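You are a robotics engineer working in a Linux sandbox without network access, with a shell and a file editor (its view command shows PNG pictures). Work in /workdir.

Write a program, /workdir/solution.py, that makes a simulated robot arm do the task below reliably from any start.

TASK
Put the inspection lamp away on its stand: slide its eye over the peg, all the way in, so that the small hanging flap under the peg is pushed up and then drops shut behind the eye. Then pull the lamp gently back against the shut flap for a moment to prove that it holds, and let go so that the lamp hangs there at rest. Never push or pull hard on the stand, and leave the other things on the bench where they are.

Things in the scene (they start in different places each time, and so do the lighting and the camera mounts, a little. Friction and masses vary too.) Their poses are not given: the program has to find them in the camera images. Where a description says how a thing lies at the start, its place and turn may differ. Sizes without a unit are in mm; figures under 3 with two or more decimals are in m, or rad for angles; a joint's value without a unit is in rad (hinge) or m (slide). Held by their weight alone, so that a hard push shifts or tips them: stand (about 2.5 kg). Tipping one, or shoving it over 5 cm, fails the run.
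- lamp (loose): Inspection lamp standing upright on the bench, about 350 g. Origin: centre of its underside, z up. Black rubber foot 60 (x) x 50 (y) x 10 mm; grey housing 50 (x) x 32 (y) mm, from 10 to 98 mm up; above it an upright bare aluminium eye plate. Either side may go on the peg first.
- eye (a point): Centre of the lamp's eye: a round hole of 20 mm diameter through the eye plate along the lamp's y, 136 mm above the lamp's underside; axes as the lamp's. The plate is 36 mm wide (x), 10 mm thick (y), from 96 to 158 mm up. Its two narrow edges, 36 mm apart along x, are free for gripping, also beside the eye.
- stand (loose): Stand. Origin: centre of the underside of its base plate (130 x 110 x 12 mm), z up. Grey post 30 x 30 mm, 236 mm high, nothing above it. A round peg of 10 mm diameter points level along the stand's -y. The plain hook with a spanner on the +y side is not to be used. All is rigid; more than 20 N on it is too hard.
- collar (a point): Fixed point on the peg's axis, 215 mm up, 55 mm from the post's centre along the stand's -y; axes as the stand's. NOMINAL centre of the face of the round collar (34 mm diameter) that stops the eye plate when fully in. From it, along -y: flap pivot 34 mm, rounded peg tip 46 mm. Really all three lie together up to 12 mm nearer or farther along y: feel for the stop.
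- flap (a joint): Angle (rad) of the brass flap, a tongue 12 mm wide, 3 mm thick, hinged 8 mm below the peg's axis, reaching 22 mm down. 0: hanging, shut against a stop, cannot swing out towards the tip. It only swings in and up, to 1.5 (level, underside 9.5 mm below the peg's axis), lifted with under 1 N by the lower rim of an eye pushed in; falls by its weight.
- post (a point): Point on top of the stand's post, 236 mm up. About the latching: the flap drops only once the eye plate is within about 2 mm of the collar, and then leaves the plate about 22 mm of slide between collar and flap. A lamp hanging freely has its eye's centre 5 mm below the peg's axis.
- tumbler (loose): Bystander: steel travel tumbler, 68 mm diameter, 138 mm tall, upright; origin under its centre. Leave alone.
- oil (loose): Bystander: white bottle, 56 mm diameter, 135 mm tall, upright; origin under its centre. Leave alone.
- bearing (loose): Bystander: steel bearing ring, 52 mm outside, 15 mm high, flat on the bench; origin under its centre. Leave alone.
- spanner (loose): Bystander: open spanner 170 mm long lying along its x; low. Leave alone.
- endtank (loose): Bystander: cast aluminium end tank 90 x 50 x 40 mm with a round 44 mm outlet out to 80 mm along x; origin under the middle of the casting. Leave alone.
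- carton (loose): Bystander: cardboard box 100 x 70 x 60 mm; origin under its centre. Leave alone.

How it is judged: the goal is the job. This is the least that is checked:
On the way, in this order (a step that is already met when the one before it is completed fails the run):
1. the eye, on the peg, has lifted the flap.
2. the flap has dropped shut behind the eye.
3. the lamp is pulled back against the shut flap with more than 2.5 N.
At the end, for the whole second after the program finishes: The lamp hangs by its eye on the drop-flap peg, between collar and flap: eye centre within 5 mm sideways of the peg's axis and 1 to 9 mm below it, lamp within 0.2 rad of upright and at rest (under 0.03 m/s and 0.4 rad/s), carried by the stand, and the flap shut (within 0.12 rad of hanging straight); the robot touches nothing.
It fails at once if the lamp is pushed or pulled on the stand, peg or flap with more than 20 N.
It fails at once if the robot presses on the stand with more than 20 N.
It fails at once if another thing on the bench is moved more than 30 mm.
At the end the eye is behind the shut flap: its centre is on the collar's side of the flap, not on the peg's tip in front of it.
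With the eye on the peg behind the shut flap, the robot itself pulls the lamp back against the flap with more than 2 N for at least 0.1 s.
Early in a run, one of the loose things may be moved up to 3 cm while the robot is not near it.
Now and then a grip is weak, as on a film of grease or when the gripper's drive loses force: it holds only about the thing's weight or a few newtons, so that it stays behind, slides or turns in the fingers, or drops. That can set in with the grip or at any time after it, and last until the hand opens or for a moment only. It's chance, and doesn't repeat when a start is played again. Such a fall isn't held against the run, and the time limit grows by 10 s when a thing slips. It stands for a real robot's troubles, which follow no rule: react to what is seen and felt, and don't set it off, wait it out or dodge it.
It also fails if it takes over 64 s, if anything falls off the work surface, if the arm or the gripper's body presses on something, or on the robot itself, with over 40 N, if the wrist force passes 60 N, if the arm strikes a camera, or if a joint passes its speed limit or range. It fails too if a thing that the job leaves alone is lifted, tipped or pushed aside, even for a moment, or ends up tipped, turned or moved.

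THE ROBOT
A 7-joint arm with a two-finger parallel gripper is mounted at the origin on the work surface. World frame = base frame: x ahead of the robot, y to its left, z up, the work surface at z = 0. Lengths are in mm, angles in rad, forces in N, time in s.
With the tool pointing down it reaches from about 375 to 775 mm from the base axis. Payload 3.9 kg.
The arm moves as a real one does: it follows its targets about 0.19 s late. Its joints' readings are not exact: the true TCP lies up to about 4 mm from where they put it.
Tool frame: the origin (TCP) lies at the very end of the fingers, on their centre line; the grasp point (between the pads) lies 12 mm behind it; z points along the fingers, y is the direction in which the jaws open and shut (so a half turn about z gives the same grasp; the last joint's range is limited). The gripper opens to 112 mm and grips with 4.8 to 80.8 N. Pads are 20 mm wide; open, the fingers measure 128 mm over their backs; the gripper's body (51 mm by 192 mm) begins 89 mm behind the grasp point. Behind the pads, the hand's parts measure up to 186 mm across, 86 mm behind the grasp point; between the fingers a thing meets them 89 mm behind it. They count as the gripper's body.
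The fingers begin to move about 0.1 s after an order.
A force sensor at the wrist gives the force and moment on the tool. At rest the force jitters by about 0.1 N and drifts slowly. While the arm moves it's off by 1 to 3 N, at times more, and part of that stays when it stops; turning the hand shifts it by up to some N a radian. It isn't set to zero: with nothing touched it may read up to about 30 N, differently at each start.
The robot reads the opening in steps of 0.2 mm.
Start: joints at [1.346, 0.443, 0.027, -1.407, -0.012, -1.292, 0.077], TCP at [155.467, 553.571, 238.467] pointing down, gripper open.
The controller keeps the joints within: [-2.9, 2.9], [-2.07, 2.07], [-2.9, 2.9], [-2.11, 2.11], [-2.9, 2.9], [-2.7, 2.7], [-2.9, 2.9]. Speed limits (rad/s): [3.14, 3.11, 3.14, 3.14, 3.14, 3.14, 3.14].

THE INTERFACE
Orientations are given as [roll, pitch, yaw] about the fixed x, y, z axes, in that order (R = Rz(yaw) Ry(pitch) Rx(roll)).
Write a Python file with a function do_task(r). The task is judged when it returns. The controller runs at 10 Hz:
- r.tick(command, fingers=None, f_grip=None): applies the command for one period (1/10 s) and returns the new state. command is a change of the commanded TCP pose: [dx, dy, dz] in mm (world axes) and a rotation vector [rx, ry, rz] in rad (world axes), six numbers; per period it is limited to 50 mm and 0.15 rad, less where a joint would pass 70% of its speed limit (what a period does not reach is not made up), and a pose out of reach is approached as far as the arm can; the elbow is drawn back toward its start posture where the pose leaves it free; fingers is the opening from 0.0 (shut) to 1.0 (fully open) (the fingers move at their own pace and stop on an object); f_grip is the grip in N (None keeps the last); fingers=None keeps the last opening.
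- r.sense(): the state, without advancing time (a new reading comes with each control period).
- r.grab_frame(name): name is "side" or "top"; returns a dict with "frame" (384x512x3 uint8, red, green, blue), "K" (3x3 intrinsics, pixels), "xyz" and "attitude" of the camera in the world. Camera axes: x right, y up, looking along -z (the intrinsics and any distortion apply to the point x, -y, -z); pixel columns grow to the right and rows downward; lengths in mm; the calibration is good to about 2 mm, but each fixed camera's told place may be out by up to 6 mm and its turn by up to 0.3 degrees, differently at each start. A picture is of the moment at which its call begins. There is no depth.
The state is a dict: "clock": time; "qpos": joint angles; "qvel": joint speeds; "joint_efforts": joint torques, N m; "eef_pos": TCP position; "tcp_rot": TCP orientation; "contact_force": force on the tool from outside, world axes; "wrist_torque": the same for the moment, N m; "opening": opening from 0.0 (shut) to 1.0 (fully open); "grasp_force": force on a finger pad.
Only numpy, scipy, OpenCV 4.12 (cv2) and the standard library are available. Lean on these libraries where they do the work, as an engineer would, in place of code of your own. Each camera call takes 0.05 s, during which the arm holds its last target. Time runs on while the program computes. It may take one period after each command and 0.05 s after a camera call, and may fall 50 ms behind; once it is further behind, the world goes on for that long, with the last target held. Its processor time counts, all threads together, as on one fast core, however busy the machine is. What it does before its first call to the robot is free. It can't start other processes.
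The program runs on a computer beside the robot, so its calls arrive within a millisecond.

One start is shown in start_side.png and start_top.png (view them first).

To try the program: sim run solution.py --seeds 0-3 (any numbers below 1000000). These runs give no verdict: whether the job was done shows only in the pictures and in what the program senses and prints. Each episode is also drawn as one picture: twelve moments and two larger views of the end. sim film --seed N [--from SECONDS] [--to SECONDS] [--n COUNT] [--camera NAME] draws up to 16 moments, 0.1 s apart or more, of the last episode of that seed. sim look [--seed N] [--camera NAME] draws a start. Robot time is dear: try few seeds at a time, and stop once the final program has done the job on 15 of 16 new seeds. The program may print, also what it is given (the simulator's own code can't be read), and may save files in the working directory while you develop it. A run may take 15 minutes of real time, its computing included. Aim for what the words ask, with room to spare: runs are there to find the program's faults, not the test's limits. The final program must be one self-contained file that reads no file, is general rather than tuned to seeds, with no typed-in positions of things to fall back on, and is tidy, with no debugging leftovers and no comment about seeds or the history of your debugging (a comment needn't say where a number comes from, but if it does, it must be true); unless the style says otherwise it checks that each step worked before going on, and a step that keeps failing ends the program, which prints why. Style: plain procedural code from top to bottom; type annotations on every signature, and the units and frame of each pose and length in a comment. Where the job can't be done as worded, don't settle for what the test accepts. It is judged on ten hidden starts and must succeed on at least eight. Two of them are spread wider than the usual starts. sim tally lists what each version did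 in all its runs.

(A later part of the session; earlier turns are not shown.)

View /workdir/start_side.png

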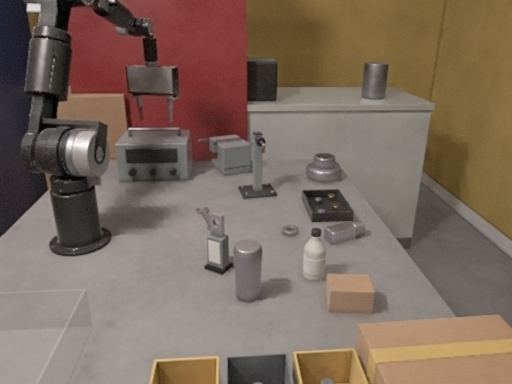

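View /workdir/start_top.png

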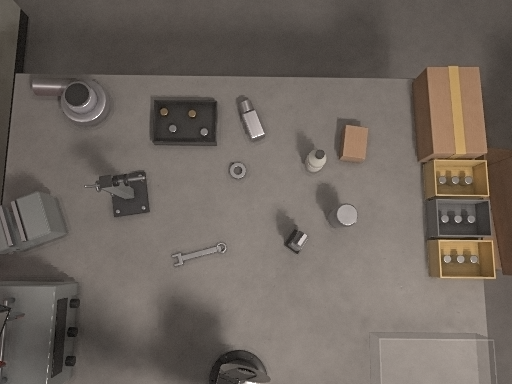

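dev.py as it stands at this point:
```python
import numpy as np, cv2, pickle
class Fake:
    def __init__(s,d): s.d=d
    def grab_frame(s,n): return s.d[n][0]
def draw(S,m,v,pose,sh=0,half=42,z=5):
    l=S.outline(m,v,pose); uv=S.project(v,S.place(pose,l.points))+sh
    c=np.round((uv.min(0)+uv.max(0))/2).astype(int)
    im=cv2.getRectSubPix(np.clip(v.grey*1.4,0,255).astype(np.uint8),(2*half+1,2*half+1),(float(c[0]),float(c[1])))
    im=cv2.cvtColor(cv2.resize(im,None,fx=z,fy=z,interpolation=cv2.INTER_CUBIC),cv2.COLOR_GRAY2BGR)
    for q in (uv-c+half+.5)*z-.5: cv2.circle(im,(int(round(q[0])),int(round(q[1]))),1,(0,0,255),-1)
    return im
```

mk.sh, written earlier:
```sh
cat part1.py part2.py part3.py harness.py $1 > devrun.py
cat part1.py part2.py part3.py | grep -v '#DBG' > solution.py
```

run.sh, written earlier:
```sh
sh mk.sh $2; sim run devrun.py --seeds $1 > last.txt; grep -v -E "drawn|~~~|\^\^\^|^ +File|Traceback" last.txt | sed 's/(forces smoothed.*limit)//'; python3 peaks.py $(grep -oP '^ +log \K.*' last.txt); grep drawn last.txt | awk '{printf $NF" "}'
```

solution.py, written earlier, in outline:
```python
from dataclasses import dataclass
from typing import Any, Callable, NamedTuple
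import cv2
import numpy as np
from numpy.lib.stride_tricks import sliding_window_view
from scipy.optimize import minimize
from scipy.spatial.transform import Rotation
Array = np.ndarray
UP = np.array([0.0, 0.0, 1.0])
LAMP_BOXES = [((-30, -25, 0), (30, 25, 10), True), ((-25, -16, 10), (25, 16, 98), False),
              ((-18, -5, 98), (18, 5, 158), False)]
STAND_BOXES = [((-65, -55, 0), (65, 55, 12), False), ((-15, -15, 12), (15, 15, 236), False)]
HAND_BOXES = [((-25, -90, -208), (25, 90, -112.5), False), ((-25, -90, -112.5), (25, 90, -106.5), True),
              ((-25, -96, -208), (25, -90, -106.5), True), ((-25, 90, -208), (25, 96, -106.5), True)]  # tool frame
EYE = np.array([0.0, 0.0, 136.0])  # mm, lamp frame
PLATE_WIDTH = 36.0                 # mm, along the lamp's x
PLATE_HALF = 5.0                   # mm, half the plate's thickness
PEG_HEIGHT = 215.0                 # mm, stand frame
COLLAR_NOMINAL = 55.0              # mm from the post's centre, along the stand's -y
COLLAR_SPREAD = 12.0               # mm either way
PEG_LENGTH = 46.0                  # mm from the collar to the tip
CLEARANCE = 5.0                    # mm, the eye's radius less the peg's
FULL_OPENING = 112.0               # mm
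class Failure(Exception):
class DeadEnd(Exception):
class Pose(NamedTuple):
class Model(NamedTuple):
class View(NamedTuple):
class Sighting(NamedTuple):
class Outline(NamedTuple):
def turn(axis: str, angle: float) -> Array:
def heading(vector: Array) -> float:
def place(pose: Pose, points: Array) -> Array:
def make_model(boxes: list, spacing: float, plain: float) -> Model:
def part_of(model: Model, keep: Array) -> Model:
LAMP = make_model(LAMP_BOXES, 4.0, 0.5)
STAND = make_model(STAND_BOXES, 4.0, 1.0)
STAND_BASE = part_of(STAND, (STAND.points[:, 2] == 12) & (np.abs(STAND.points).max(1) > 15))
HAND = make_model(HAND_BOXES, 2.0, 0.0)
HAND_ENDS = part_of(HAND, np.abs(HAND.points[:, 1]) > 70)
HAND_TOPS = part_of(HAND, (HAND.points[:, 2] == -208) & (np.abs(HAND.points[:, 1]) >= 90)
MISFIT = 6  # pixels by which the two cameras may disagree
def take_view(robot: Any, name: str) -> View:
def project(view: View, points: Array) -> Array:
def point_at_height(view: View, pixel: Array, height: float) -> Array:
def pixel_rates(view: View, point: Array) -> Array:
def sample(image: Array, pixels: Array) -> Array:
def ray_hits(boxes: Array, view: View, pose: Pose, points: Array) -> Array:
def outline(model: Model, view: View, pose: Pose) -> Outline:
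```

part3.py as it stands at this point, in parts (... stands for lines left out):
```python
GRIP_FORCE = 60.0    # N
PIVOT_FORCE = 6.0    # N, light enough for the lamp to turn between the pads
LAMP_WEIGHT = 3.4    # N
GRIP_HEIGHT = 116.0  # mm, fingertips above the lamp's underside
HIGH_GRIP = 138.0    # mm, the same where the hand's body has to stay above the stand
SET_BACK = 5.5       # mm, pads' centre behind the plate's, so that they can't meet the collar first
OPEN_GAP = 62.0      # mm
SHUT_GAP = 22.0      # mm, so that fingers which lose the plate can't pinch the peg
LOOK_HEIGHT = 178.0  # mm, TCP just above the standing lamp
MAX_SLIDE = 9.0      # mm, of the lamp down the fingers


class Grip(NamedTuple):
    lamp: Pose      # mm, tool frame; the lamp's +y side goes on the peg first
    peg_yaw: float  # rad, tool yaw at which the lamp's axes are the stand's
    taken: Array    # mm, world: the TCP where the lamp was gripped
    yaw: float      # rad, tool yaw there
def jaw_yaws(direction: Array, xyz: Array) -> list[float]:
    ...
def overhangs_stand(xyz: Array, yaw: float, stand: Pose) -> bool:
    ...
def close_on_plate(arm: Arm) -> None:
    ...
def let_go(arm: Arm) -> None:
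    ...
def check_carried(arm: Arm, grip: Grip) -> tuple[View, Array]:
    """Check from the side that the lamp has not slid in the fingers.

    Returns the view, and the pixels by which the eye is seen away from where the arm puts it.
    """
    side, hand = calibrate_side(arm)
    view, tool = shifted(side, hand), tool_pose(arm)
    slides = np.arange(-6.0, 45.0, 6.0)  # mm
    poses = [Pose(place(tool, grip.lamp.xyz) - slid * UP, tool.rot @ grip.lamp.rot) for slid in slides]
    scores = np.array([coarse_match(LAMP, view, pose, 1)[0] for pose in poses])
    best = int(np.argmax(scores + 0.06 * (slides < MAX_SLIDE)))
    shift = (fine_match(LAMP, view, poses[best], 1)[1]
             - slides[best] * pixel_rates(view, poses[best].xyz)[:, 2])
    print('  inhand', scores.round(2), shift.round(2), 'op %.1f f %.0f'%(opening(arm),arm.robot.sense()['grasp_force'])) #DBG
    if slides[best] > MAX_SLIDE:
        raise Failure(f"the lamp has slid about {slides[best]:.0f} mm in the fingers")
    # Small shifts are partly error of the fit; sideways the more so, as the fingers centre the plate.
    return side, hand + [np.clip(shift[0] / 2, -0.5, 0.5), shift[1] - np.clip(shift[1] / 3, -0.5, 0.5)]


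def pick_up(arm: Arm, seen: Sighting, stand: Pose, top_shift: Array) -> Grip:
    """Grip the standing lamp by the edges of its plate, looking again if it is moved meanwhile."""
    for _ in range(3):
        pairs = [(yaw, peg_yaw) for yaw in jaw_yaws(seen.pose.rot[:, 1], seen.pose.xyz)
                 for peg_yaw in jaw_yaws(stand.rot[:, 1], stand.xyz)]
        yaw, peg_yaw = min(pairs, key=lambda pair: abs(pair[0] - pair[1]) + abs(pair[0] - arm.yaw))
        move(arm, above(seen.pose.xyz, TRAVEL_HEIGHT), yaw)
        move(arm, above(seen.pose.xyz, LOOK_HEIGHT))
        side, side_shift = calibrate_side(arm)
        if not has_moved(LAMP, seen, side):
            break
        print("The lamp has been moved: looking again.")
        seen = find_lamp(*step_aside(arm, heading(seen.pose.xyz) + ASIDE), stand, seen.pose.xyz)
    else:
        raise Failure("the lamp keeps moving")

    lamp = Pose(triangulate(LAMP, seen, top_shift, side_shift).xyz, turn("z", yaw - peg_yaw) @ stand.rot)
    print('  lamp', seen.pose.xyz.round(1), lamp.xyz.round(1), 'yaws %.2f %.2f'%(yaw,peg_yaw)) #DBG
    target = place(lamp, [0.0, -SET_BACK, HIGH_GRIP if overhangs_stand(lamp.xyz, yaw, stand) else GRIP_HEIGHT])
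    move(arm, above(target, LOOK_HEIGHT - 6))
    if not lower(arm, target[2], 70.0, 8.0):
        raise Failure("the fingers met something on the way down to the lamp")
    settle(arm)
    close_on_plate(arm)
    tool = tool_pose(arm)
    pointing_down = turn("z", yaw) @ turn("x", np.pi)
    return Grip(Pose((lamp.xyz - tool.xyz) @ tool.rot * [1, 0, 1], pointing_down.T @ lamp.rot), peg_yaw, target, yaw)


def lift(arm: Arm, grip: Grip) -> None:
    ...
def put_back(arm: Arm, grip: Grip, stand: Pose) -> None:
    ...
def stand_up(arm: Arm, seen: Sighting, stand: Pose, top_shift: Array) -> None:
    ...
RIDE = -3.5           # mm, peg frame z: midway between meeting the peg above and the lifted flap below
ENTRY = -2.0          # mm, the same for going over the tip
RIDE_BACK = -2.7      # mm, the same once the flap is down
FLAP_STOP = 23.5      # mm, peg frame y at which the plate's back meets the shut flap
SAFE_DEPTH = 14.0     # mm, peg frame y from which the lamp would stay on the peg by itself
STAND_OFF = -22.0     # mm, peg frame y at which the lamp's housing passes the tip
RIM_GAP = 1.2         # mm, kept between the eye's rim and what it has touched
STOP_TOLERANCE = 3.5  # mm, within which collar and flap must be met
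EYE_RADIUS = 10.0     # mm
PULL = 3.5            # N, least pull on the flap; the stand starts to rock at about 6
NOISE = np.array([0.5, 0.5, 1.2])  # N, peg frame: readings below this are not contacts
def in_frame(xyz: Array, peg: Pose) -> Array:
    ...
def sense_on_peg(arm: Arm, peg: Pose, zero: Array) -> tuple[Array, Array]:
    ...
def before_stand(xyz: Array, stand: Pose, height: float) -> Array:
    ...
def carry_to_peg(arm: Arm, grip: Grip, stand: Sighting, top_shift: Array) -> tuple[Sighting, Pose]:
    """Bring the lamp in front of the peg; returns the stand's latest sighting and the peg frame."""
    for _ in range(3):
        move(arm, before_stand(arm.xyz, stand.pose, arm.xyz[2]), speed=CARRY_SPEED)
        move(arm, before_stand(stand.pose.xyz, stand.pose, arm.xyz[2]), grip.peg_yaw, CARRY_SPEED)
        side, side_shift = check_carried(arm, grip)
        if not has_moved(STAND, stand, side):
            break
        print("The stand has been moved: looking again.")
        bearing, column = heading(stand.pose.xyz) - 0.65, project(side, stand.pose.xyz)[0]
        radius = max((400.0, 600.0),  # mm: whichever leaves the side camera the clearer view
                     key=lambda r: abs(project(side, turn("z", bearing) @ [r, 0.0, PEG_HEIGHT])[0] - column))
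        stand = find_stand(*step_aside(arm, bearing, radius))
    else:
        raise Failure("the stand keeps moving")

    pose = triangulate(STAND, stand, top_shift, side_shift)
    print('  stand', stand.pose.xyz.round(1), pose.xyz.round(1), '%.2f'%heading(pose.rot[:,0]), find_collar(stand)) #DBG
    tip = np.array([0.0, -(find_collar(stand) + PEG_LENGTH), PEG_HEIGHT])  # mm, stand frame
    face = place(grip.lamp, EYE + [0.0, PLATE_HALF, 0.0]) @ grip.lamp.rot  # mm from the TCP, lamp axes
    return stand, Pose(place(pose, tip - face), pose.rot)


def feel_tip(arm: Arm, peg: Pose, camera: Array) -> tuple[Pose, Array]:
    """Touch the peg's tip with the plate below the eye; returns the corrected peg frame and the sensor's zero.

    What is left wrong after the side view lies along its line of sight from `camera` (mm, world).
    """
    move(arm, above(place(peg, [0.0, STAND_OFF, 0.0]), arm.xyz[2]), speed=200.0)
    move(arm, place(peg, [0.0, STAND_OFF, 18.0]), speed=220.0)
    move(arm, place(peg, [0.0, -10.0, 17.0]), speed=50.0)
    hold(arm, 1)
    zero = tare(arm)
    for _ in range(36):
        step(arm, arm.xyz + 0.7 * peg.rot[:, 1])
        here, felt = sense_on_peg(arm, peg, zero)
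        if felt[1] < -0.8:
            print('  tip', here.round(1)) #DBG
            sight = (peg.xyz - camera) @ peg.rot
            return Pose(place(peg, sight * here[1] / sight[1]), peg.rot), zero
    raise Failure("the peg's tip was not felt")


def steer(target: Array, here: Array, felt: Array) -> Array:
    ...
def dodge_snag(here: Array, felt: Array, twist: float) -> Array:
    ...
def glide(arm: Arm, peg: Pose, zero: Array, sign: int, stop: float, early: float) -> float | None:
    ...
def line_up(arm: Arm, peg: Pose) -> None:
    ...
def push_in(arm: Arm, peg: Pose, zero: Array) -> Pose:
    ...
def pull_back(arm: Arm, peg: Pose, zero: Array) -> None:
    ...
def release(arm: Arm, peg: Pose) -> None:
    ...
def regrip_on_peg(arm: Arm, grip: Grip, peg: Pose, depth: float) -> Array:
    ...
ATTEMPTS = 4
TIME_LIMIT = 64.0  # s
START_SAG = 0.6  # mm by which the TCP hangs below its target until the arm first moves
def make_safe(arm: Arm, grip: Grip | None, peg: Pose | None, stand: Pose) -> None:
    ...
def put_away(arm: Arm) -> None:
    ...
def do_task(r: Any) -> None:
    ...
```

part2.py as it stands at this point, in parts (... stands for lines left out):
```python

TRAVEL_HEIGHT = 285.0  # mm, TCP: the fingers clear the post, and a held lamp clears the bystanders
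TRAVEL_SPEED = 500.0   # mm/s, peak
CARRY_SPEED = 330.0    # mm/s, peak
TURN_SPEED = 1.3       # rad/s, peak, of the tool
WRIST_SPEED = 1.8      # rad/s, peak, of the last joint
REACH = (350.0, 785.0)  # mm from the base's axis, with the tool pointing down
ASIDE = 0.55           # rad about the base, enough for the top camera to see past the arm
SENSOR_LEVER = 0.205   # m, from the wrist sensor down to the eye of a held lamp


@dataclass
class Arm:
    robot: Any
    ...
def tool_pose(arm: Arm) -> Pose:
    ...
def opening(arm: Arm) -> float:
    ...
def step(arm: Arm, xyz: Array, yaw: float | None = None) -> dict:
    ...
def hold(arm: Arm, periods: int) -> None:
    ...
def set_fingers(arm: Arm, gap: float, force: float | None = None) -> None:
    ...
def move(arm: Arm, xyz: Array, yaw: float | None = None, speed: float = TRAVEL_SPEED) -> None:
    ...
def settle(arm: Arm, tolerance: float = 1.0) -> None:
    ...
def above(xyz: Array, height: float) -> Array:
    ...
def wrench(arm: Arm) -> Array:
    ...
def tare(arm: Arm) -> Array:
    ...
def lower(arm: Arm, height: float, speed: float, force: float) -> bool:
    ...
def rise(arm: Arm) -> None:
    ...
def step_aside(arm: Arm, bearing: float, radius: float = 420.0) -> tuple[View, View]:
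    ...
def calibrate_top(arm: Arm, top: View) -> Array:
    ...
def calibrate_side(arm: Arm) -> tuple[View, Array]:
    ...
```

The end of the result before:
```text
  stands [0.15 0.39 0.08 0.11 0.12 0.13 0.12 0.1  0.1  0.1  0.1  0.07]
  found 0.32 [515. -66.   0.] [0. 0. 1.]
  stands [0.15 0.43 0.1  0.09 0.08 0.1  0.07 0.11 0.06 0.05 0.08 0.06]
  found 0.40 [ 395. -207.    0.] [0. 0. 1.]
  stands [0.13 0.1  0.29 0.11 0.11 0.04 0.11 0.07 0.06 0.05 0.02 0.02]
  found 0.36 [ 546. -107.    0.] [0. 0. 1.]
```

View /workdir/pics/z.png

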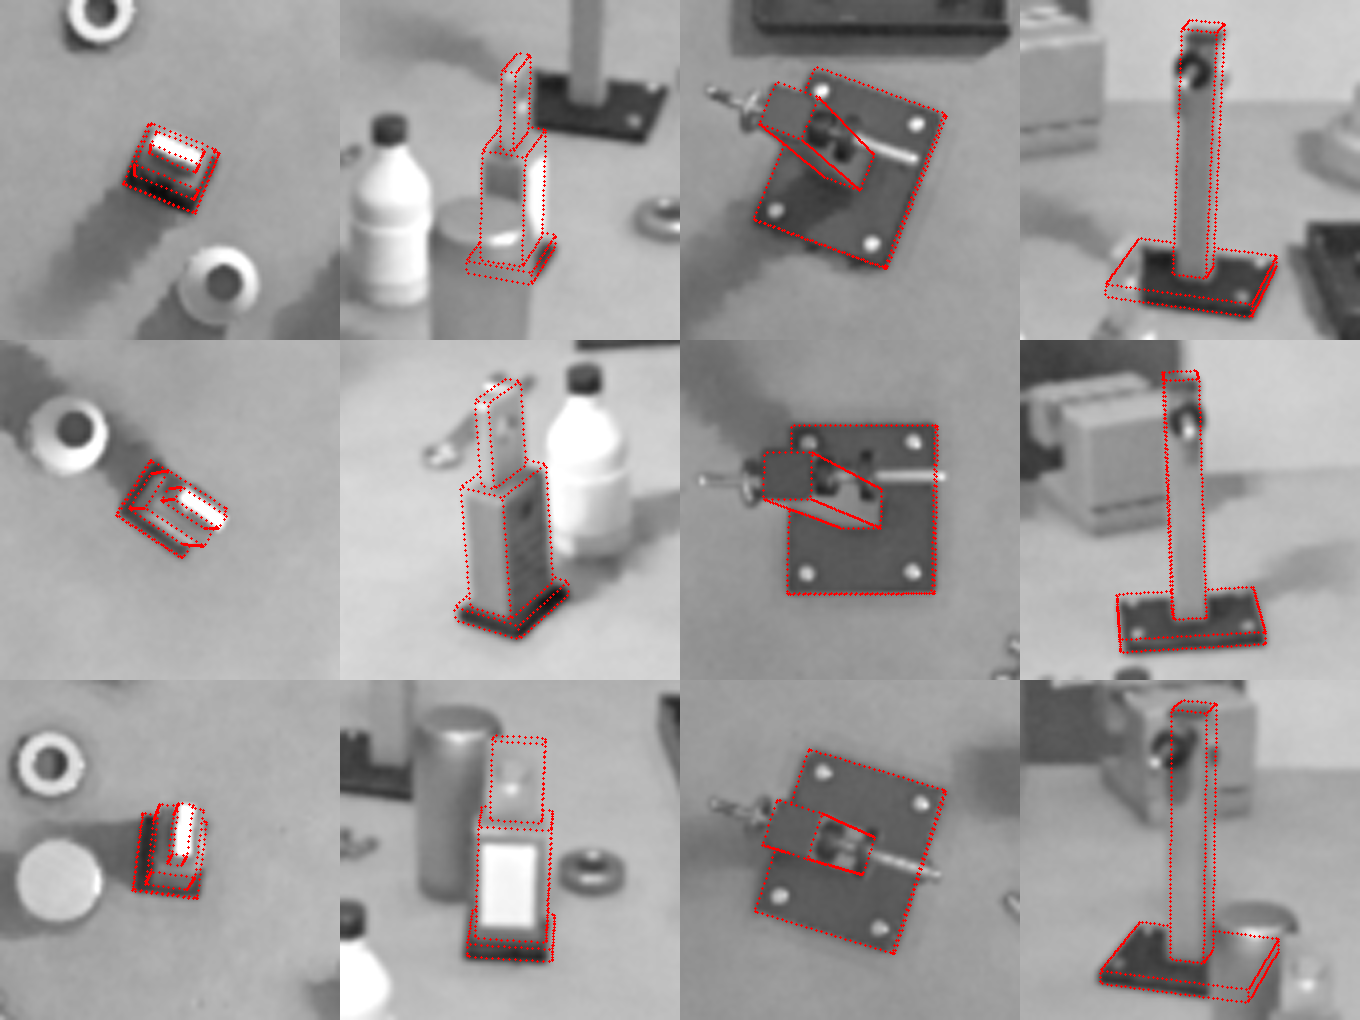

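```bash
cd /workdir && export OMP_NUM_THREADS=1 OPENBLAS_NUM_THREADS=1; sh mk.sh; cat > t15.py <<'E'
import solution as S,glob
from dev import *
from scipy.spatial.transform import Rotation
np.set_printoptions(precision=1,suppress=True,linewidth=200)
def V(s): return S.take_view(Fake({s[0]:[s[2]]}),s[0])
def T(s): return S.Pose(np.array(s[1]['eef_pos']),Rotation.from_euler('xyz',s[1]['tcp_rot']).as_matrix())
for f in sorted(glob.glob('data/r[0-9]*.pkl')):
    sh=pickle.load(open(f,'rb'))['shots']
    if len(sh)<4 or [s[0] for s in sh[:4]]!=['top','side','top','side']: continue
    try:
        top,side=V(sh[0]),V(sh[1]); st=S.find_stand(top,side); l=S.find_lamp(top,side,st.pose)
        ts=.75*S.hand_shift(S.HAND_TOPS,V(sh[2]),T(sh[2])); ss=S.hand_shift(S.HAND_ENDS,V(sh[3]),T(sh[3]))
    except Exception as e: print(f,e); continue
    p=S.triangulate(S.LAMP,l,ts,ss); ps=S.triangulate(S.STAND,st,ts,ss)
    def resid(m,s):
        q=S.slide(top,s.pose,S.fine_match(m,top,s.pose,3)[1]-ts)
        return S.fine_match(m,S.shifted(side,ss),q,6)[1]
    print(f,p.xyz,ps.xyz,'resid',resid(S.LAMP,l),resid(S.STAND,st),'ts',ts,'ss',ss)
    if '3869_-290' in f: print((100*S.match_map(S.LAMP,S.shifted(side,ss),l.pose,6)).round().astype(int))
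E
python3 t15.py
```

```text
data/r3520_-316.pkl [ 469.6 -208.6    0.5] [567.  370.8   2.2] resid [ 0.3 -0.1] [ 0.9 -0.5] ts [1.5 1.1] ss [-2.9  0.3]
data/r3562_-352.pkl [ 684.7 -114.5    2.2] [582.3 211.3   5.5] resid [ 0.  -0.7] [ 0.5 -1.4] ts [0.7 1.6] ss [-1.   1.2]
data/r3621_-303.pkl [ 405.7 -176.2   -2. ] [507.6 346.2  -4.9] resid [1.6 0.6] [0.9 1.1] ts [1.  2.1] ss [-1.1 -1.8]
data/r3626_-182.pkl [ 468.8 -170.1    3.1] [599.3 238.7   5. ] resid [ 0.3 -1.1] [-0.3 -1.2] ts [ 0.2 -0.1] ss [-0.4  1.7]
data/r3627_-373.pkl [ 547.2 -294.7   -2.3] [581.5 189.6  -5.2] resid [ 0. -0.] [1.  0.1] ts [0.7 1.6] ss [ 0.7 -2.1]
data/r3651_-103.pkl [ 586.5 -297.9   -2.7] [479.1 360.   -3.1] resid [1. 1.] [-0.5  0.8] ts [0.9 0.3] ss [-0.9 -1.1]
data/r3655_-228.pkl [468.4  -2.2   0.5] [544.5 119.6   2.7] resid [ 2.2 -0.3] [ 1.2 -0.6] ts [ 0.  -2.6] ss [-2.9  0.5]
data/r3661_-62.pkl [526.2 -95.2   2.2] [491.7 143.2  -0.9] resid [ 0.1 -0.4] [0.7 0.2] ts [ 1.5 -1.6] ss [-0.9  0.8]
data/r3748_-155.pkl [ 442.2 -384.3   -0.3] [626.4 341.   -0.6] resid [0.1 0.2] [-0.2  0.1] ts [-0.   0.2] ss [-3.8 -0.6]
data/r3758_-395.pkl [ 531.5 -252.9    2.1] [479.3 159.8   1.8] resid [ 1.8 -0.9] [ 2.2 -0.6] ts [ 0.2 -0.4] ss [-1.4 -1.5]
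data/r3779_-187.pkl [ 554.6 -185.3   -5.2] [588.9 263.4   1. ] resid [0.9 0.9] [ 0.  -0.2] ts [2.2 0.1] ss [-3.   0.9]
data/r3863_-226.pkl [ 396.5 -347.7   -0.7] [473.1 167.9   5.6] resid [0.8 0.3] [ 1.3 -0.8] ts [-1.2  0.9] ss [-2.   2.4]
data/r3869_-290.pkl [518.  -68.7   0.4] [599.1 208.2   3.7] resid [ 0.5 -0.1] [ 0.4 -0.9] ts [-0.9  1.1] ss [-0.9  2. ]
[[-2  1  4  4  3  0  4 11 12  8  5  4  2]
 [-2  0  2  2  1 -2  3 11 13  8  5  2  0]
 [-1  1  2  2  1 -2  2 11 13  9  5  3 -1]
 [ 0  2  2  2  1 -2  4 15 16 12  7  3 -1]
 [ 2  1  1  2  1 -1  8 18 19 14  7  3  0]
 [ 2  1  1  1  1  2 11 21 21 13  6  1 -2]
 [ 2  1  1  1  1  5 13 22 20 10  2 -1 -4]
 [ 1  0  0  0  4  7 14 21 18  8  0 -2 -3]
 [ 0 -1 -1  0  4  6 12 19 15  5 -1 -1 -2]
 [-1 -3 -3  0  2  4 10 16 10  4 -1  0 -1]
 [-2 -3 -3  0  3  4  9 12  7  2 -1  0 -1]
 [-2 -3 -2  1  4  4  8  9  5  1 -1  0 -1]
 [-1 -1 -1  2  4  2  5  6  3  0 -1  0 -2]]
data/r3870_-60.pkl [ 554.3 -270.1   -1.2] [483.7 316.7   3.5] resid [0.5 0.3] [ 0.9 -1.1] ts [-1.  -1.6] ss [-1.1  2.3]
data/r3871_-137.pkl [663.6 -70.   -2.8] [504.3 291.6   1.7] resid [ 0.3 -0.2] [ 0.  -0.4] ts [ 1.9 -0.2] ss [-0.   1.9]
data/r3875_-53.pkl [ 397.1 -203.4   -0.8] [515.1 273.4   3.3] resid [ 1.1 -0.5] [ 1.7 -0.9] ts [ 2. -0.] ss [-0.6  2.4]
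data/r3887_-299.pkl [ 544.2 -113.     0.7] [463.9 179.7  -0.7] resid [ 0.9 -0.3] [0.9 0.2] ts [-1.1 -1.4] ss [-0.7 -0.3]
data/r3895_-250.pkl [552.9 -81.1  -1. ] [587.4 286.4  -3.3] resid [-0.7  0.4] [-1.8  0.8] ts [-0.  -1.1] ss [-0.2 -0.7]
data/r3920_-319.pkl [ 557.  -302.3   -1.3] [589.3 206.3   0.4] resid [2.1 0.5] [ 0.9 -0.1] ts [ 1.5 -0.1] ss [-1.7 -1.6]
data/r3923_-363.pkl [607.2 -95.7   4.1] [450.3 168.3   2.4] resid [ 0.9 -1.3] [ 0.9 -0.6] ts [1.1 1. ] ss [-0.6  0. ]
data/r3932_-104.pkl [ 396.6 -373.    -2.6] [586.4 298.7  -0.7] resid [0.3 1.1] [1.4 0.1] ts [-1.   2.1] ss [-2.4  0.2]
```

```bash
cd /workdir && python3 - <<'E'
s=open('part3.py').read()
s=s.replace('''    lamp = Pose(triangulate(LAMP, seen, top_shift, side_shift).xyz, turn("z", yaw - peg_yaw) @ stand.rot)
''','''    spot = triangulate(LAMP, seen, top_shift, side_shift).xyz
    bench = np.clip(spot[2], -ARM_ERROR, ARM_ERROR)  # mm: the height is ill seen if the foot is hidden
    lamp = Pose(above(spot, bench), turn("z", yaw - peg_yaw) @ stand.rot)
''')
open('part3.py','w').write(s)
s=open('part2.py').read()
s=s.replace('''ASIDE = 0.55''','''ARM_ERROR = 4.0        # mm by which the TCP may be away from its reading
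ASIDE = 0.55''',1)
open('part2.py','w').write(s)
E
sh run.sh 22,24,26 | grep -v -E "^ +(hand|found|printed|stands)"
```

```text
seed 22: ran (39.83 s, 0.78 s of it while the program computed)
  peaks : {'wrist_N': 18.36, 'joint_speed': 0.34}
    The lamp has been moved: looking again.
      lamp [ 508.7 -154.1    0. ] [ 514.6 -147.9   -3.5] yaws -0.97 -1.47
      inhand [0.22 0.22 0.22 0.16 0.07 0.07 0.06 0.03 0.  ] [1.49 1.55] op 35.5 f 60
      inhand [0.25 0.26 0.17 0.1  0.05 0.04 0.07 0.07 0.07] [-0.87 -1.34] op 35.5 f 60
      stand [582.2 323.1   0. ] [584.1 328.9  -3.2] 0.10 55.0
      tip [ 0.2  1.  17. ]
      collar [-0.9 45.2 -3.5] [-0.7 44.9 -3.4] [-0.3 -3.5  0.6]
      flap [ 1.  24.2 -2.8] [-0.2  5.7  0.8]
      onpeg 0.37 [ 4.6 37.6  0. ]
    The lamp hangs behind the shut flap.
    END t=38.5
    log 3597_-344
seed 24: ran (38.34 s, 1.19 s of it while the program computed)
  peaks : {'wrist_N': 19.01, 'joint_speed': 0.33}
    The lamp has been moved: looking again.
      lamp [ 574.4 -227.3    0. ] [ 581.3 -234.6   -0.6] yaws 0.45 1.60
      inhand [0.26 0.31 0.28 0.14 0.04 0.07 0.07 0.03 0.02] [-0.32  0.21] op 35.3 f 60
      inhand [ 0.27  0.27  0.2   0.11  0.03  0.02 -0.02  0.01  0.05] [ 0.32 -1.09] op 35.3 f 60
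      stand [462.  211.8   0. ] [470.7 203.1  -2.4] 0.03 55.0
      tip [ 0.6  0.9 17. ]
      collar [-2.1 45.4 -1.7] [-1.9 45.1 -1.6] [ 1.5 -4.4  0. ]
      flap [ 1.6 24.1 -2.8] [ 0.1  6.2 -0.9]
      onpeg 0.41 [-0.5 36.3  0. ]
    The lamp hangs behind the shut flap.
    END t=37.0
    log 3772_-24
seed 26: ran (40.28 s, 1.13 s of it while the program computed)
  peaks : {'wrist_N': 12.63, 'joint_speed': 0.33}
    The lamp has been moved: looking again.
      lamp [ 536.1 -309.8    0. ] [ 549.8 -309.1   -2. ] yaws 1.84 1.71
      inhand [0.33 0.36 0.3  0.22 0.09 0.09 0.11 0.11 0.09] [-0.18 -0.03] op 35.5 f 60
      inhand [0.35 0.34 0.23 0.1  0.08 0.11 0.1  0.09 0.08] [ 0.45 -1.15] op 35.5 f 60
      stand [485.2 224.    0. ] [490.1 228.6  -9.7] 0.14 62.0
      tip [ 0.5 -0.7 17. ]
      snag [-0.7  0.2 -2.6] [ 1.4 -4.5  1.4] [ 0.4 -2.8 -0.4]
      snag [0.8 2.  0. ] [ 0.8 -5.1  1.7] [ 0.9 -1.   2.5]
      collar [ 0.7 45.2  3.2] [ 0.8 45.7  3.2] [-0.2 -4.7  1.2]
      flap [ 0.2 23.4 -2.7] [-0.3  3.7  0.5]
      onpeg 0.40 [-0.8 34.8  0. ]
    The lamp hangs behind the shut flap.
    END t=39.0
    log 3917_-96
3 run
3597_-344 set_fingers@0.6 calibrate_top@0.7 pick_up@4.1 lift@14.4 carry_to_peg@16.4 feel_tip@18.5[1.  2.  2.4] line_up@22.1 push_in@22.9[0.5 3.5 0.8] pull_back@29.0[0.7 5.7 1. ] release@32.1[0.3 5.8 4.7] step_aside@35.4 hold@37.1
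3772_-24 set_fingers@1.0 calibrate_top@1.1 pick_up@4.3 lift@13.6 carry_to_peg@15.6 feel_tip@17.5[1.4 0.9 1.5] line_up@20.9 push_in@21.7[2.1 4.4 4.4] pull_back@27.9[1.8 6.2 1.9] release@31.0[1.7 6.3 4.7] step_aside@34.3 hold@35.6
3917_-96 set_fingers@1.0 calibrate_top@1.1 pick_up@4.3 lift@13.4 carry_to_peg@15.3 feel_tip@17.7[0.9 1.7 2.2] line_up@21.0 push_in@21.8[1.7 5.2 2.6] pull_back@30.0[0.4 3.7 0.7] release@33.0[0.3 3.9 5.1] step_aside@36.2 hold@37.6
/workdir/pics/film_51_22.png /workdir/pics/film_51_24.png /workdir/pics/film_51_26.png
```

```bash
cd /workdir && export OMP_NUM_THREADS=1 OPENBLAS_NUM_THREADS=1; grep -c ARM_ERROR solution.py; grep -E "hand|seed" last.txt | tail -9; cat > t16.py <<'E'
import solution as S,glob,sys
from dev import *
from scipy.spatial.transform import Rotation
np.set_printoptions(precision=2,suppress=True,linewidth=200)
def V(s): return S.take_view(Fake({s[0]:[s[2]]}),s[0])
def T(s): return S.Pose(np.array(s[1]['eef_pos']),Rotation.from_euler('xyz',s[1]['tcp_rot']).as_matrix())
rows=[]
for k in sys.argv[1:]:
    sh=pickle.load(open(f'data/r{k}.pkl','rb'))['shots']
    top,side=V(sh[0]),V(sh[1]); st=S.find_stand(top,side)
    hv=[s for s in sh if s[0]=='side'][-2]; v=V(hv); tool=T(hv)
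    hs=S.hand_shift(S.HAND_ENDS,v,tool); ss=S.fine_match(S.STAND,side,st.pose,6)[1]
    print(k,'hand',hs,'stand',ss,[S.hand_shift(S.HAND_ENDS,V(s),T(s)) for s in sh[3:-2] if s[0]=='side' and s[1]['eef_pos'][2]<270])
    rows.append(np.hstack([draw(S,S.STAND,side,st.pose,ss,half=50,z=5),draw(S,S.HAND_ENDS,v,tool,hs,half=50,z=5)]))
cv2.imwrite('pics/z.png',np.vstack(rows))
E
python3 t16.py 3917_-96 3772_-24
```

View /workdir/pics/z.png

```text
2
      hand 0.44 [-1.88  0.52]
      hand 0.45 [-1.81  0.68]
      hand 0.39 [-1.52  0.8 ]
      inhand [0.33 0.36 0.3  0.22 0.09 0.09 0.11 0.11 0.09] [-0.18 -0.03] op 35.5 f 60
      hand 0.39 [-0.79  0.48]
      inhand [0.35 0.34 0.23 0.1  0.08 0.11 0.1  0.09 0.08] [ 0.45 -1.15] op 35.5 f 60
seed 22 drawn, picture: /workdir/pics/film_51_22.png
seed 24 drawn, picture: /workdir/pics/film_51_24.png
seed 26 drawn, picture: /workdir/pics/film_51_26.png
3917_-96 hand [-0.73  0.48] stand [0.79 1.77] [array([-1.88,  0.34]), array([-1.78,  0.52]), array([-1.56,  0.8 ])]
3772_-24 hand [-1.13  2.14] stand [1.56 2.88] [array([-1.47,  2.44]), array([-1.11,  2.13]), array([-0.53,  2.25])]
```

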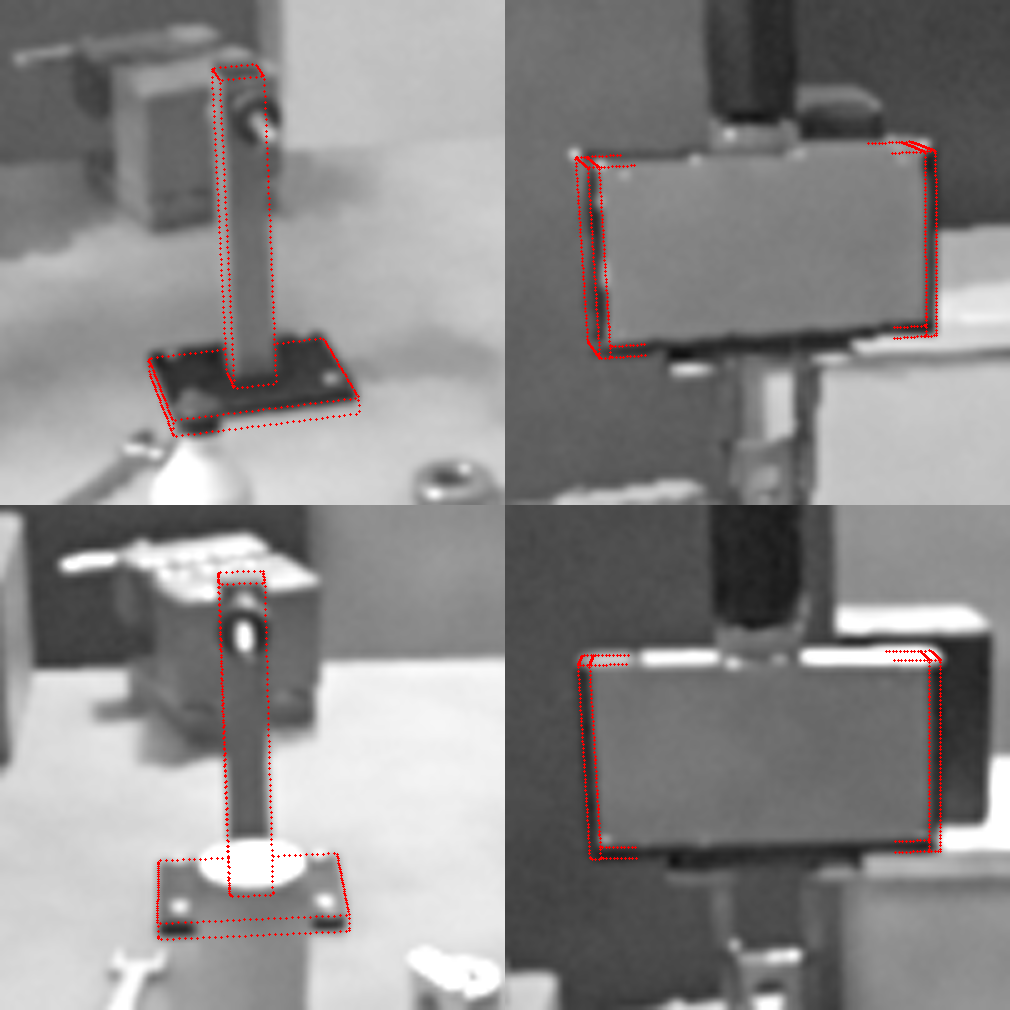

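```bash
cd /workdir && cat > t17.py <<'E'
import glob,pickle,numpy as np,os
np.set_printoptions(precision=1,suppress=True,linewidth=200)
for f in sorted(glob.glob('data/r[0-9]*.pkl'),key=os.path.getmtime):
    d=pickle.load(open(f,'rb'));L=d['log']
    if d['frame'] is None or d['f0'] is None: continue
    o,R=d['frame']
    g=[l for l in L if 'pick_up/close_on' in l['tag']]
    if not g: continue
    zg=g[-1]['eef_pos'][2]
    P=[l for l in L if 'push_in' in l['tag'] or 'pull_back' in l['tag']]
    if not P: continue
    p=np.array([(l['eef_pos']-o)@R for l in P])
    F=np.array([(np.array([-l['wrist_torque'][1]/.205,l['wrist_torque'][0]/.205,l['contact_force'][2]])-d['f0'])@R for l in P])
    on=(p[:,1]>3)
    up=on&(F[:,2]>1.6); dn=on&(F[:,2]<-1.8)
    free=on&(abs(F[:,2])<1.2)
    print(f[5:-4].ljust(12),'zg %.1f vision-blind %.1f'%(zg,o[2]-zg-79),'| top',(np.percentile(p[up,2],[50]) if up.any() else '-'),up.sum(),'x',(np.median(p[up,0]).round(1) if up.any() else '-'),'| low',(np.percentile(p[dn,2],[50]) if dn.any() else '-'),dn.sum(),'| free',np.percentile(p[free,2],[5,95]) if free.any() else '-')
E
python3 t17.py
```

```text
r3923_-363   zg 119.1 vision-blind 7.6 | top [-5.7] 2 x -0.3 | low [-4.5] 3 | free [-5.6 -3. ]
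r3562_-352   zg 117.6 vision-blind 0.9 | top [-3.4] 2 x -0.1 | low - 0 | free [-3.5 -1.5]
r3651_-103   zg 113.6 vision-blind -2.6 | top [-2.1] 8 x 0.0 | low [0.2] 3 | free [-2.8  0.2]
r3871_-137   zg 115.6 vision-blind -1.0 | top - 0 x - | low - 0 | free [-2.9 -1.3]
r3920_-319   zg 114.0 vision-blind -1.3 | top - 0 x - | low - 0 | free [-2.9 -1.3]
r3520_-316   zg 116.1 vision-blind 2.8 | top - 0 x - | low [-3.5] 4 | free [-5.6 -2.9]
r3655_-228   zg 117.6 vision-blind 3.5 | top - 0 x - | low [-6.5] 7 | free [-7.3 -2.8]
r3748_-155   zg 115.9 vision-blind -1.4 | top - 0 x - | low [-1.3] 2 | free [-2.9 -1.3]
r3621_-303   zg 114.7 vision-blind -3.5 | top [-0.6] 8 x 0.0 | low - 0 | free [-0.9  1.3]
r3863_-226   zg 119.5 vision-blind 0.1 | top - 0 x - | low [-2.7] 2 | free [-3.6 -1.8]
r3932_-104   zg 113.9 vision-blind 1.8 | top [-6.7] 1 x -1.4 | low - 0 | free [-5.2 -3.5]
r3875_-53    zg 116.4 vision-blind -0.3 | top [-4.6] 1 x -3.6 | low - 0 | free [-3.9 -2.5]
r3758_-395   zg 117.9 vision-blind -2.3 | top [-3.3] 2 x 0.3 | low [-1.2] 1 | free [-2.5 -1.2]
r3870_-60    zg 115.7 vision-blind 0.3 | top [-5.5] 1 x 1.7 | low [-3.8] 5 | free [-5.1 -3.5]
r3779_-187   zg 109.1 vision-blind -1.9 | top [-2.6] 2 x 0.2 | low - 0 | free [-2.8 -0.7]
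r3627_-373   zg 112.9 vision-blind -5.9 | top [0.6] 6 x -1.0 | low [1.3] 4 | free [0.8 1.5]
r3661_-62    zg 116.7 vision-blind -1.1 | top - 0 x - | low - 0 | free [-3.9 -2. ]
r3869_-290   zg 125.2 vision-blind 0.2 | top - 0 x - | low [-3.6] 3 | free [-4.  -2.7]
r3597_-344   zg 111.8 vision-blind -0.1 | top - 0 x - | low - 0 | free [-3.6 -2.6]
r3772_-24    zg 114.8 vision-blind -2.2 | top [-2.8] 4 x -0.1 | low [-0.9] 1 | free [-2.3 -0.9]
r3917_-96    zg 113.5 vision-blind -7.5 | top - 0 x - | low - 0 | free [2.5 4.1]
```

```bash
cd /workdir && export OMP_NUM_THREADS=1 OPENBLAS_NUM_THREADS=1; cat > t18.py <<'E'
import solution as S,glob,sys,os
from dev import *
from scipy.spatial.transform import Rotation
np.set_printoptions(precision=1,suppress=True,linewidth=200)
def V(s): return S.take_view(Fake({s[0]:[s[2]]}),s[0])
def T(s): return S.Pose(np.array(s[1]['eef_pos']),Rotation.from_euler('xyz',s[1]['tcp_rot']).as_matrix())
ims=[]
for f in sorted(glob.glob('data/r[0-9]*.pkl'),key=os.path.getmtime):
    d=pickle.load(open(f,'rb'));L=d['log']
    if d['frame'] is None or d['f0'] is None: continue
    o,R=d['frame']
    g=[l for l in L if 'pick_up/close_on' in l['tag']]
    if not g: continue
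    zg=g[-1]['eef_pos'][2]; t0=g[-1]['clock']; t1=[l for l in L if 'feel_tip' in l['tag']][-1]['clock']
    hv=[s for s in d['shots'] if s[0]=='side' and t0<s[1]['clock']<t1]
    s=hv[-1]; v=V(s);tool=T(s); hs=S.hand_shift(S.HAND_ENDS,v,tool); v=S.shifted(v,hs)
    pose=S.Pose(tool.xyz+R[:,1]*5.5-zg*S.UP,R)
    sh=S.fine_match(S.LAMP,v,pose,3)[1]; rate=S.pixel_rates(v,pose.xyz)
    print(f[5:-4].ljust(12),'zg %.1f v-b %.1f'%(zg,o[2]-zg-79),'drop %.1f'%(-sh[1]/rate[1,2]),'side %.1f'%(sh[0]/rate[0,0]),'fmin %.0f'%min(l['grasp_force'] for l in L if t0<l['clock']<t1),len(hv))
    if '3923' in f or '3562' in f: ims.append(draw(S,S.LAMP,v,pose,half=50,z=6))
cv2.imwrite('pics/z.png',np.hstack(ims))
E
python3 t18.py
```

View /workdir/pics/z.png

```text
r3923_-363   zg 119.1 v-b 7.6 drop 1.6 side 0.2 fmin 24 1
r3562_-352   zg 117.6 v-b 0.9 drop -2.6 side 2.2 fmin 60 1
r3651_-103   zg 113.6 v-b -2.6 drop -1.9 side 3.1 fmin 60 1
r3871_-137   zg 115.6 v-b -1.0 drop -0.6 side 1.0 fmin 60 2
r3920_-319   zg 114.0 v-b -1.3 drop -1.6 side -0.6 fmin 60 4
r3520_-316   zg 116.1 v-b 2.8 drop -0.3 side 0.6 fmin 60 4
r3655_-228   zg 117.6 v-b 3.5 drop -2.2 side -3.2 fmin 60 2
r3748_-155   zg 115.9 v-b -1.4 drop -2.1 side 6.2 fmin 60 2
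r3621_-303   zg 114.7 v-b -3.5 drop -1.1 side 1.2 fmin 60 2
r3863_-226   zg 119.5 v-b 0.1 drop -4.2 side 1.9 fmin 60 4
r3932_-104   zg 113.9 v-b 1.8 drop 2.6 side 3.2 fmin 60 4
r3875_-53    zg 116.4 v-b -0.3 drop -3.9 side -0.1 fmin 60 2
r3758_-395   zg 117.9 v-b -2.3 drop -1.6 side 1.0 fmin 60 4
r3870_-60    zg 115.7 v-b 0.3 drop -1.6 side 1.2 fmin 60 4
r3779_-187   zg 109.1 v-b -1.9 drop -0.3 side -0.9 fmin 60 4
r3627_-373   zg 112.9 v-b -5.9 drop -2.1 side 1.1 fmin 60 4
r3661_-62    zg 116.7 v-b -1.1 drop -1.1 side 0.0 fmin 60 2
r3869_-290   zg 125.2 v-b 0.2 drop -5.5 side 1.6 fmin 60 2
r3597_-344   zg 111.8 v-b -0.1 drop -1.1 side -2.8 fmin 60 2
r3772_-24    zg 114.8 v-b -2.2 drop -3.7 side -5.7 fmin 60 2
r3917_-96    zg 113.5 v-b -7.5 drop -1.4 side -2.0 fmin 60 2
```

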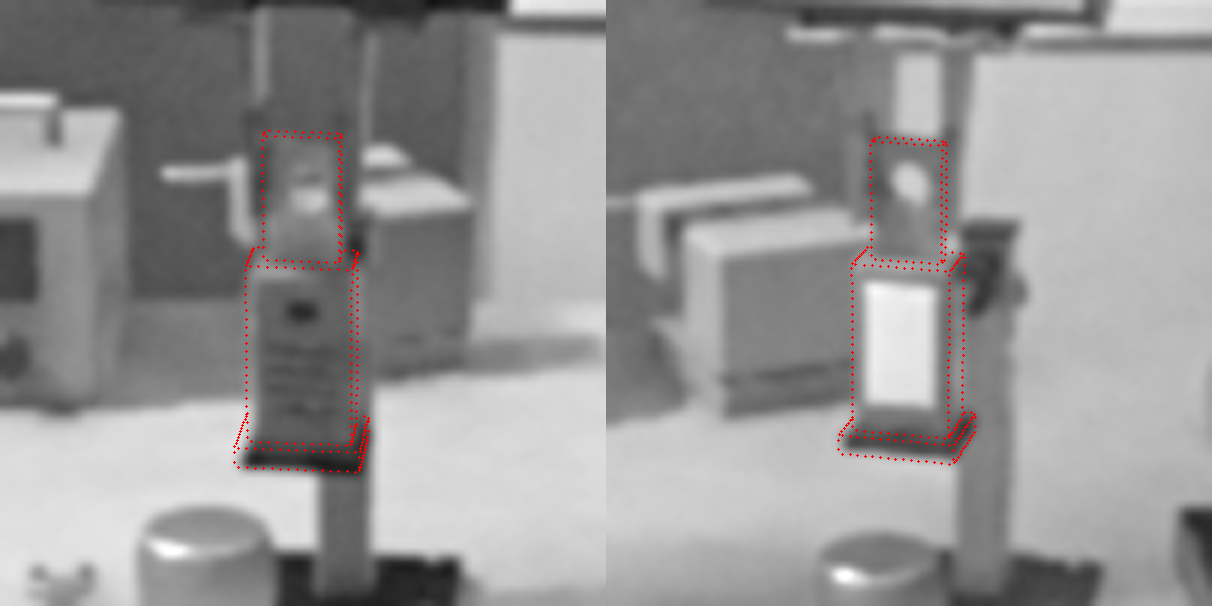

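```bash
cd /workdir && python3 - <<'E'
s=open('part3.py').read()
def rep(a,b):
    global s
    assert s.count(a)==1,a
    s=s.replace(a,b)
rep('''    bench = np.clip(spot[2], -ARM_ERROR, ARM_ERROR)  # mm: the height is ill seen if the foot is hidden
    lamp = Pose(above(spot, bench), turn''','''    lamp = Pose(above(spot, 0.0), turn''')
rep('''    # Small shifts are partly error of the fit; sideways the more so, as the fingers centre the plate.
    return side, hand + [np.clip(shift[0] / 2, -0.5, 0.5), shift[1] - np.clip(shift[1] / 3, -0.5, 0.5)]''',
'''    # A sideways shift is mostly error of the fit, as the fingers centre the plate.
    return side, hand + [np.clip(shift[0] / 2, -0.5, 0.5), shift[1]]''')
rep('''    tip = np.array([0.0, -(find_collar(stand) + PEG_LENGTH), PEG_HEIGHT])  # mm, stand frame
''','''    # The arm's error in height is much the same here as at the grip, so the bench gives the peg's
    # height better than the camera does, unless the lamp is seen to have slid down the fingers.
    pose = Pose(above(pose.xyz, pose.xyz[2] if pose.xyz[2] > SEEN_SLIDE else 0.0), pose.rot)
    tip = np.array([0.0, -(find_collar(stand) + PEG_LENGTH), PEG_HEIGHT])  # mm, stand frame
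''')
rep('''MAX_SLIDE = 9.0      # mm, of the lamp down the fingers
''','''SEEN_SLIDE = 4.5     # mm, the least slide of the lamp down the fingers that the cameras can tell
MAX_SLIDE = 9.0      # mm, the most that is put up with
''')
rep('''sight = (peg.xyz - camera) @ peg.rot
''','''sight = above(peg.xyz - camera, 0.0) @ peg.rot
''')
rep('''What is left wrong after the side view lies along its line of sight from `camera` (mm, world).''','''What is left wrong after the side view lies level, in line with that `camera` (mm, world).''')
open('part3.py','w').write(s)
s=open('part2.py').read()
rep('''ARM_ERROR = 4.0        # mm by which the TCP may be away from its reading
''','')
open('part2.py','w').write(s)
E
sh run.sh 19,25,26,29 | grep -v -E "^ +(hand|found|printed|stands)"
```

```text
seed 19: ran (36.07 s, 2.12 s of it while the program computed)
  peaks : {'wrist_N': 16.15, 'joint_speed': 0.35}
      lamp [ 546.3 -107.3    0. ] [ 544.1 -113.5    0. ] yaws 1.44 1.28
      inhand [0.25 0.25 0.21 0.2  0.14 0.13 0.09 0.04 0.08] [-0.75 -0.34] op 35.5 f 60
      inhand [0.29 0.3  0.23 0.1  0.04 0.05 0.05 0.05 0.04] [ 1.82 -0.5 ] op 35.5 f 60
    The stand has been moved: looking again.
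      inhand [0.36 0.36 0.24 0.13 0.04 0.06 0.05 0.05 0.05] [ 0.55 -0.59] op 35.5 f 60
      stand [438.4 183.6   0. ] [435.2 180.2  -1.9] -0.31 44.0
      tip [ 0.2 -5.8 16.9]
      snag [-0.  13.2 -3.6] [ 0.1 -3.2 -0.5] [-0.  10.2 -5.4]
      collar [-2.6 44.8 -3.5] [-3.4 45.2 -3.5] [ 0.7 -6.7  3.8]
      flap [-0.8 24.1 -2.2] [-0.2  4.  -1.1]
      onpeg 0.36 [-0.3 28.1  0. ]
    The lamp hangs behind the shut flap.
    END t=34.8
    log 3887_-299
seed 25: ran (40.4 s, 2.25 s of it while the program computed)
  peaks : {'wrist_N': 5.75, 'joint_speed': 0.31}
      lamp [ 541.9 -295.2    0. ] [ 547.2 -294.7    0. ] yaws 0.54 1.91
      inhand [0.28 0.29 0.24 0.14 0.06 0.02 0.03 0.03 0.03] [ 0.07 -1.08] op 35.3 f 60
      inhand [0.39 0.39 0.29 0.12 0.06 0.05 0.04 0.03 0.04] [ 0.07 -0.87] op 35.3 f 60
    The stand has been moved: looking again.
      inhand [0.36 0.37 0.27 0.14 0.05 0.05 0.04 0.06 0.06] [ 0.28 -0.83] op 35.3 f 60
      stand [559.8 206.6   0. ] [566.  207.9  -5.1] 0.33 47.0
      tip [ 0.6  1.8 17.2]
      collar [ 0.  45.7 -3.5] [ 0.2 45.4 -3.4] [-0.1 -3.8 -0.7]
      flap [ 1.6 24.  -2.7] [-0.1  4.3 -0.1]
      onpeg 0.37 [ 1.1 37.6  0. ]
    The lamp hangs behind the shut flap.
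    END t=39.1
    log 3627_-373
seed 26: ran (39.3 s, 1.55 s of it while the program computed)
  peaks : {'wrist_N': 13.47, 'joint_speed': 0.33}
    The lamp has been moved: looking again.
      lamp [ 538.7 -311.5    0. ] [ 549.2 -309.1    0. ] yaws 1.84 1.71
      inhand [0.27 0.33 0.32 0.25 0.1  0.08 0.1  0.11 0.08] [-0.23  0.  ] op 35.5 f 60
      inhand [0.35 0.35 0.29 0.13 0.09 0.11 0.1  0.1  0.09] [-1.22 -0.71] op 35.5 f 60
      stand [485.2 224.    0. ] [492.3 228.5  -9.6] 0.14 62.0
      tip [ 0.5 -0.3 17. ]
      collar [-1.  45.5 -3.5] [-0.8 45.8 -3.5] [ 0.1 -6.3  1. ]
      flap [ 1.7 23.2 -3.8] [-0.7  6.6 -3.3]
      onpeg 0.40 [-0.8 34.6  0. ]
    The lamp hangs behind the shut flap.
    END t=38.0
    log 3917_-96
seed 29: stopped at 64.00 s: out of time (64.0 s, 1.28 s of it while the program computed)
  peaks : {'wrist_N': 12.15, 'joint_speed': 0.31}
    The lamp has been moved: looking again.
      lamp [ 562.4 -198.6    0. ] [ 561.  -197.8    0. ] yaws 0.73 1.41
      inhand [0.26 0.29 0.28 0.17 0.04 0.05 0.05 0.05 0.05] [-0.23 -0.33] op 35.5 f 60
      inhand [0.26 0.26 0.22 0.15 0.13 0.09 0.08 0.1  0.12] [ 2.13 -1.38] op 35.5 f 60
      stand [429.  344.1   0. ] [428.6 346.2  -4.9] -0.16 48.0
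      tip [ 0.1 -0.1 17. ]
      snag [ 1.  12.4 -3.7] [-0.3 -2.9 -0.8] [ 1.   9.4 -5.5]
      snag [ 1.1 12.4 -3.8] [-1.7 -3.2 -0.9] [ 1.1  9.4 -5.6]
    Attempt 1 failed at 26.2 s: the collar was not felt.
      onpeg 0.16 [-1.1 45.4  0. ]
      lamp [ 559.4 -198.5    0. ] [ 560.5 -197.6    0. ] yaws 0.74 1.41
      inhand [0.24 0.28 0.26 0.16 0.02 0.03 0.04 0.04 0.04] [-0.17 -0.19] op 35.5 f 60
      inhand [0.22 0.21 0.2  0.12 0.1  0.08 0.06 0.1  0.11] [ 2.55 -0.89] op 35.5 f 60
      stand [429.  344.1   0. ] [430.1 346.1  -4.1] -0.16 48.0
      tip [ 0.1 -0.2 17. ]
      snag [ 0.1 12.3 -3.6] [-0.2 -2.6 -0.8] [ 0.1  9.3 -5.4]
      snag [-0.1 12.2 -3.4] [-1.3 -3.  -0.8] [-0.1  9.2 -5.2]
      collar [ 1.6 45.4 -4.6] [ 1.7 45.1 -4.5] [ 0.9 -5.1  2.1]
    /workdir/devrun.py", line 855, in glide
        step(arm, arm.xyz - 0.6 * sign * peg.rot[:, 1])  # the arm lags its target
        state = arm.robot.tick([*(xyz - arm.xyz), 0.0, 0.0, yaw - arm.yaw])
        o=r.tick(c,fingers=fingers,f_grip=f_grip); s.cmd=s.cmd+np.array(c[:3]); s.log.append(dict(o,cmd=s.cmd,tag=s.tag or '/'.join(st[::-1]))); return o
    Over: ended
    
    END t=64.0
    log 3911_-387
4 run
3887_-299 set_fingers@1.3 calibrate_top@1.4 pick_up@4.8 lift@8.7 carry_to_peg@10.6 feel_tip@16.2[1.  3.6 1.4] line_up@18.8 push_in@19.6[6.  6.7 7.5] pull_back@26.5[1.1 5.3 3.2] release@29.3[0.2 4.  4.3] step_aside@32.2 hold@33.4
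3627_-373 set_fingers@1.3 calibrate_top@1.4 pick_up@5.0 lift@10.3 carry_to_peg@12.3 feel_tip@19.4[0.2 1.9 1.4] line_up@23.0 push_in@23.8[0.3 3.8 0.9] pull_back@30.0[1.9 4.3 1.1] release@32.7[1.7 4.3 4.9] step_aside@36.0 hold@37.7
3917_-96 set_fingers@1.3 calibrate_top@1.4 pick_up@4.6 lift@13.7 carry_to_peg@15.7 feel_tip@18.0[0.6 2.5 1.4] line_up@21.3 push_in@22.1[0.6 6.3 1. ] pull_back@28.2[1.2 6.6 3.3] release@31.6[2.3 6.7 5.3] step_aside@35.2 hold@36.6
3911_-387 set_fingers@0.9 calibrate_top@1.0 pick_up@4.7 lift@13.4 carry_to_peg@15.3 feel_tip@17.9[1.5 1.5 1.7] line_up@21.2 push_in@22.0[ 3.4  3.2 15.3] make_safe@26.3 step_aside@35.8 pick_up@39.0 lift@45.1 carry_to_peg@46.9 feel_tip@49.5[1.4 1.7 1.4] line_up@52.8 push_in@53.6[ 5.8  5.1 13. ] pull_back@61.9[2.9 5.9 2.9]
/workdir/pics/film_55_19.png /workdir/pics/film_55_25.png /workdir/pics/film_55_26.png /workdir/pics/film_55_29.png
```

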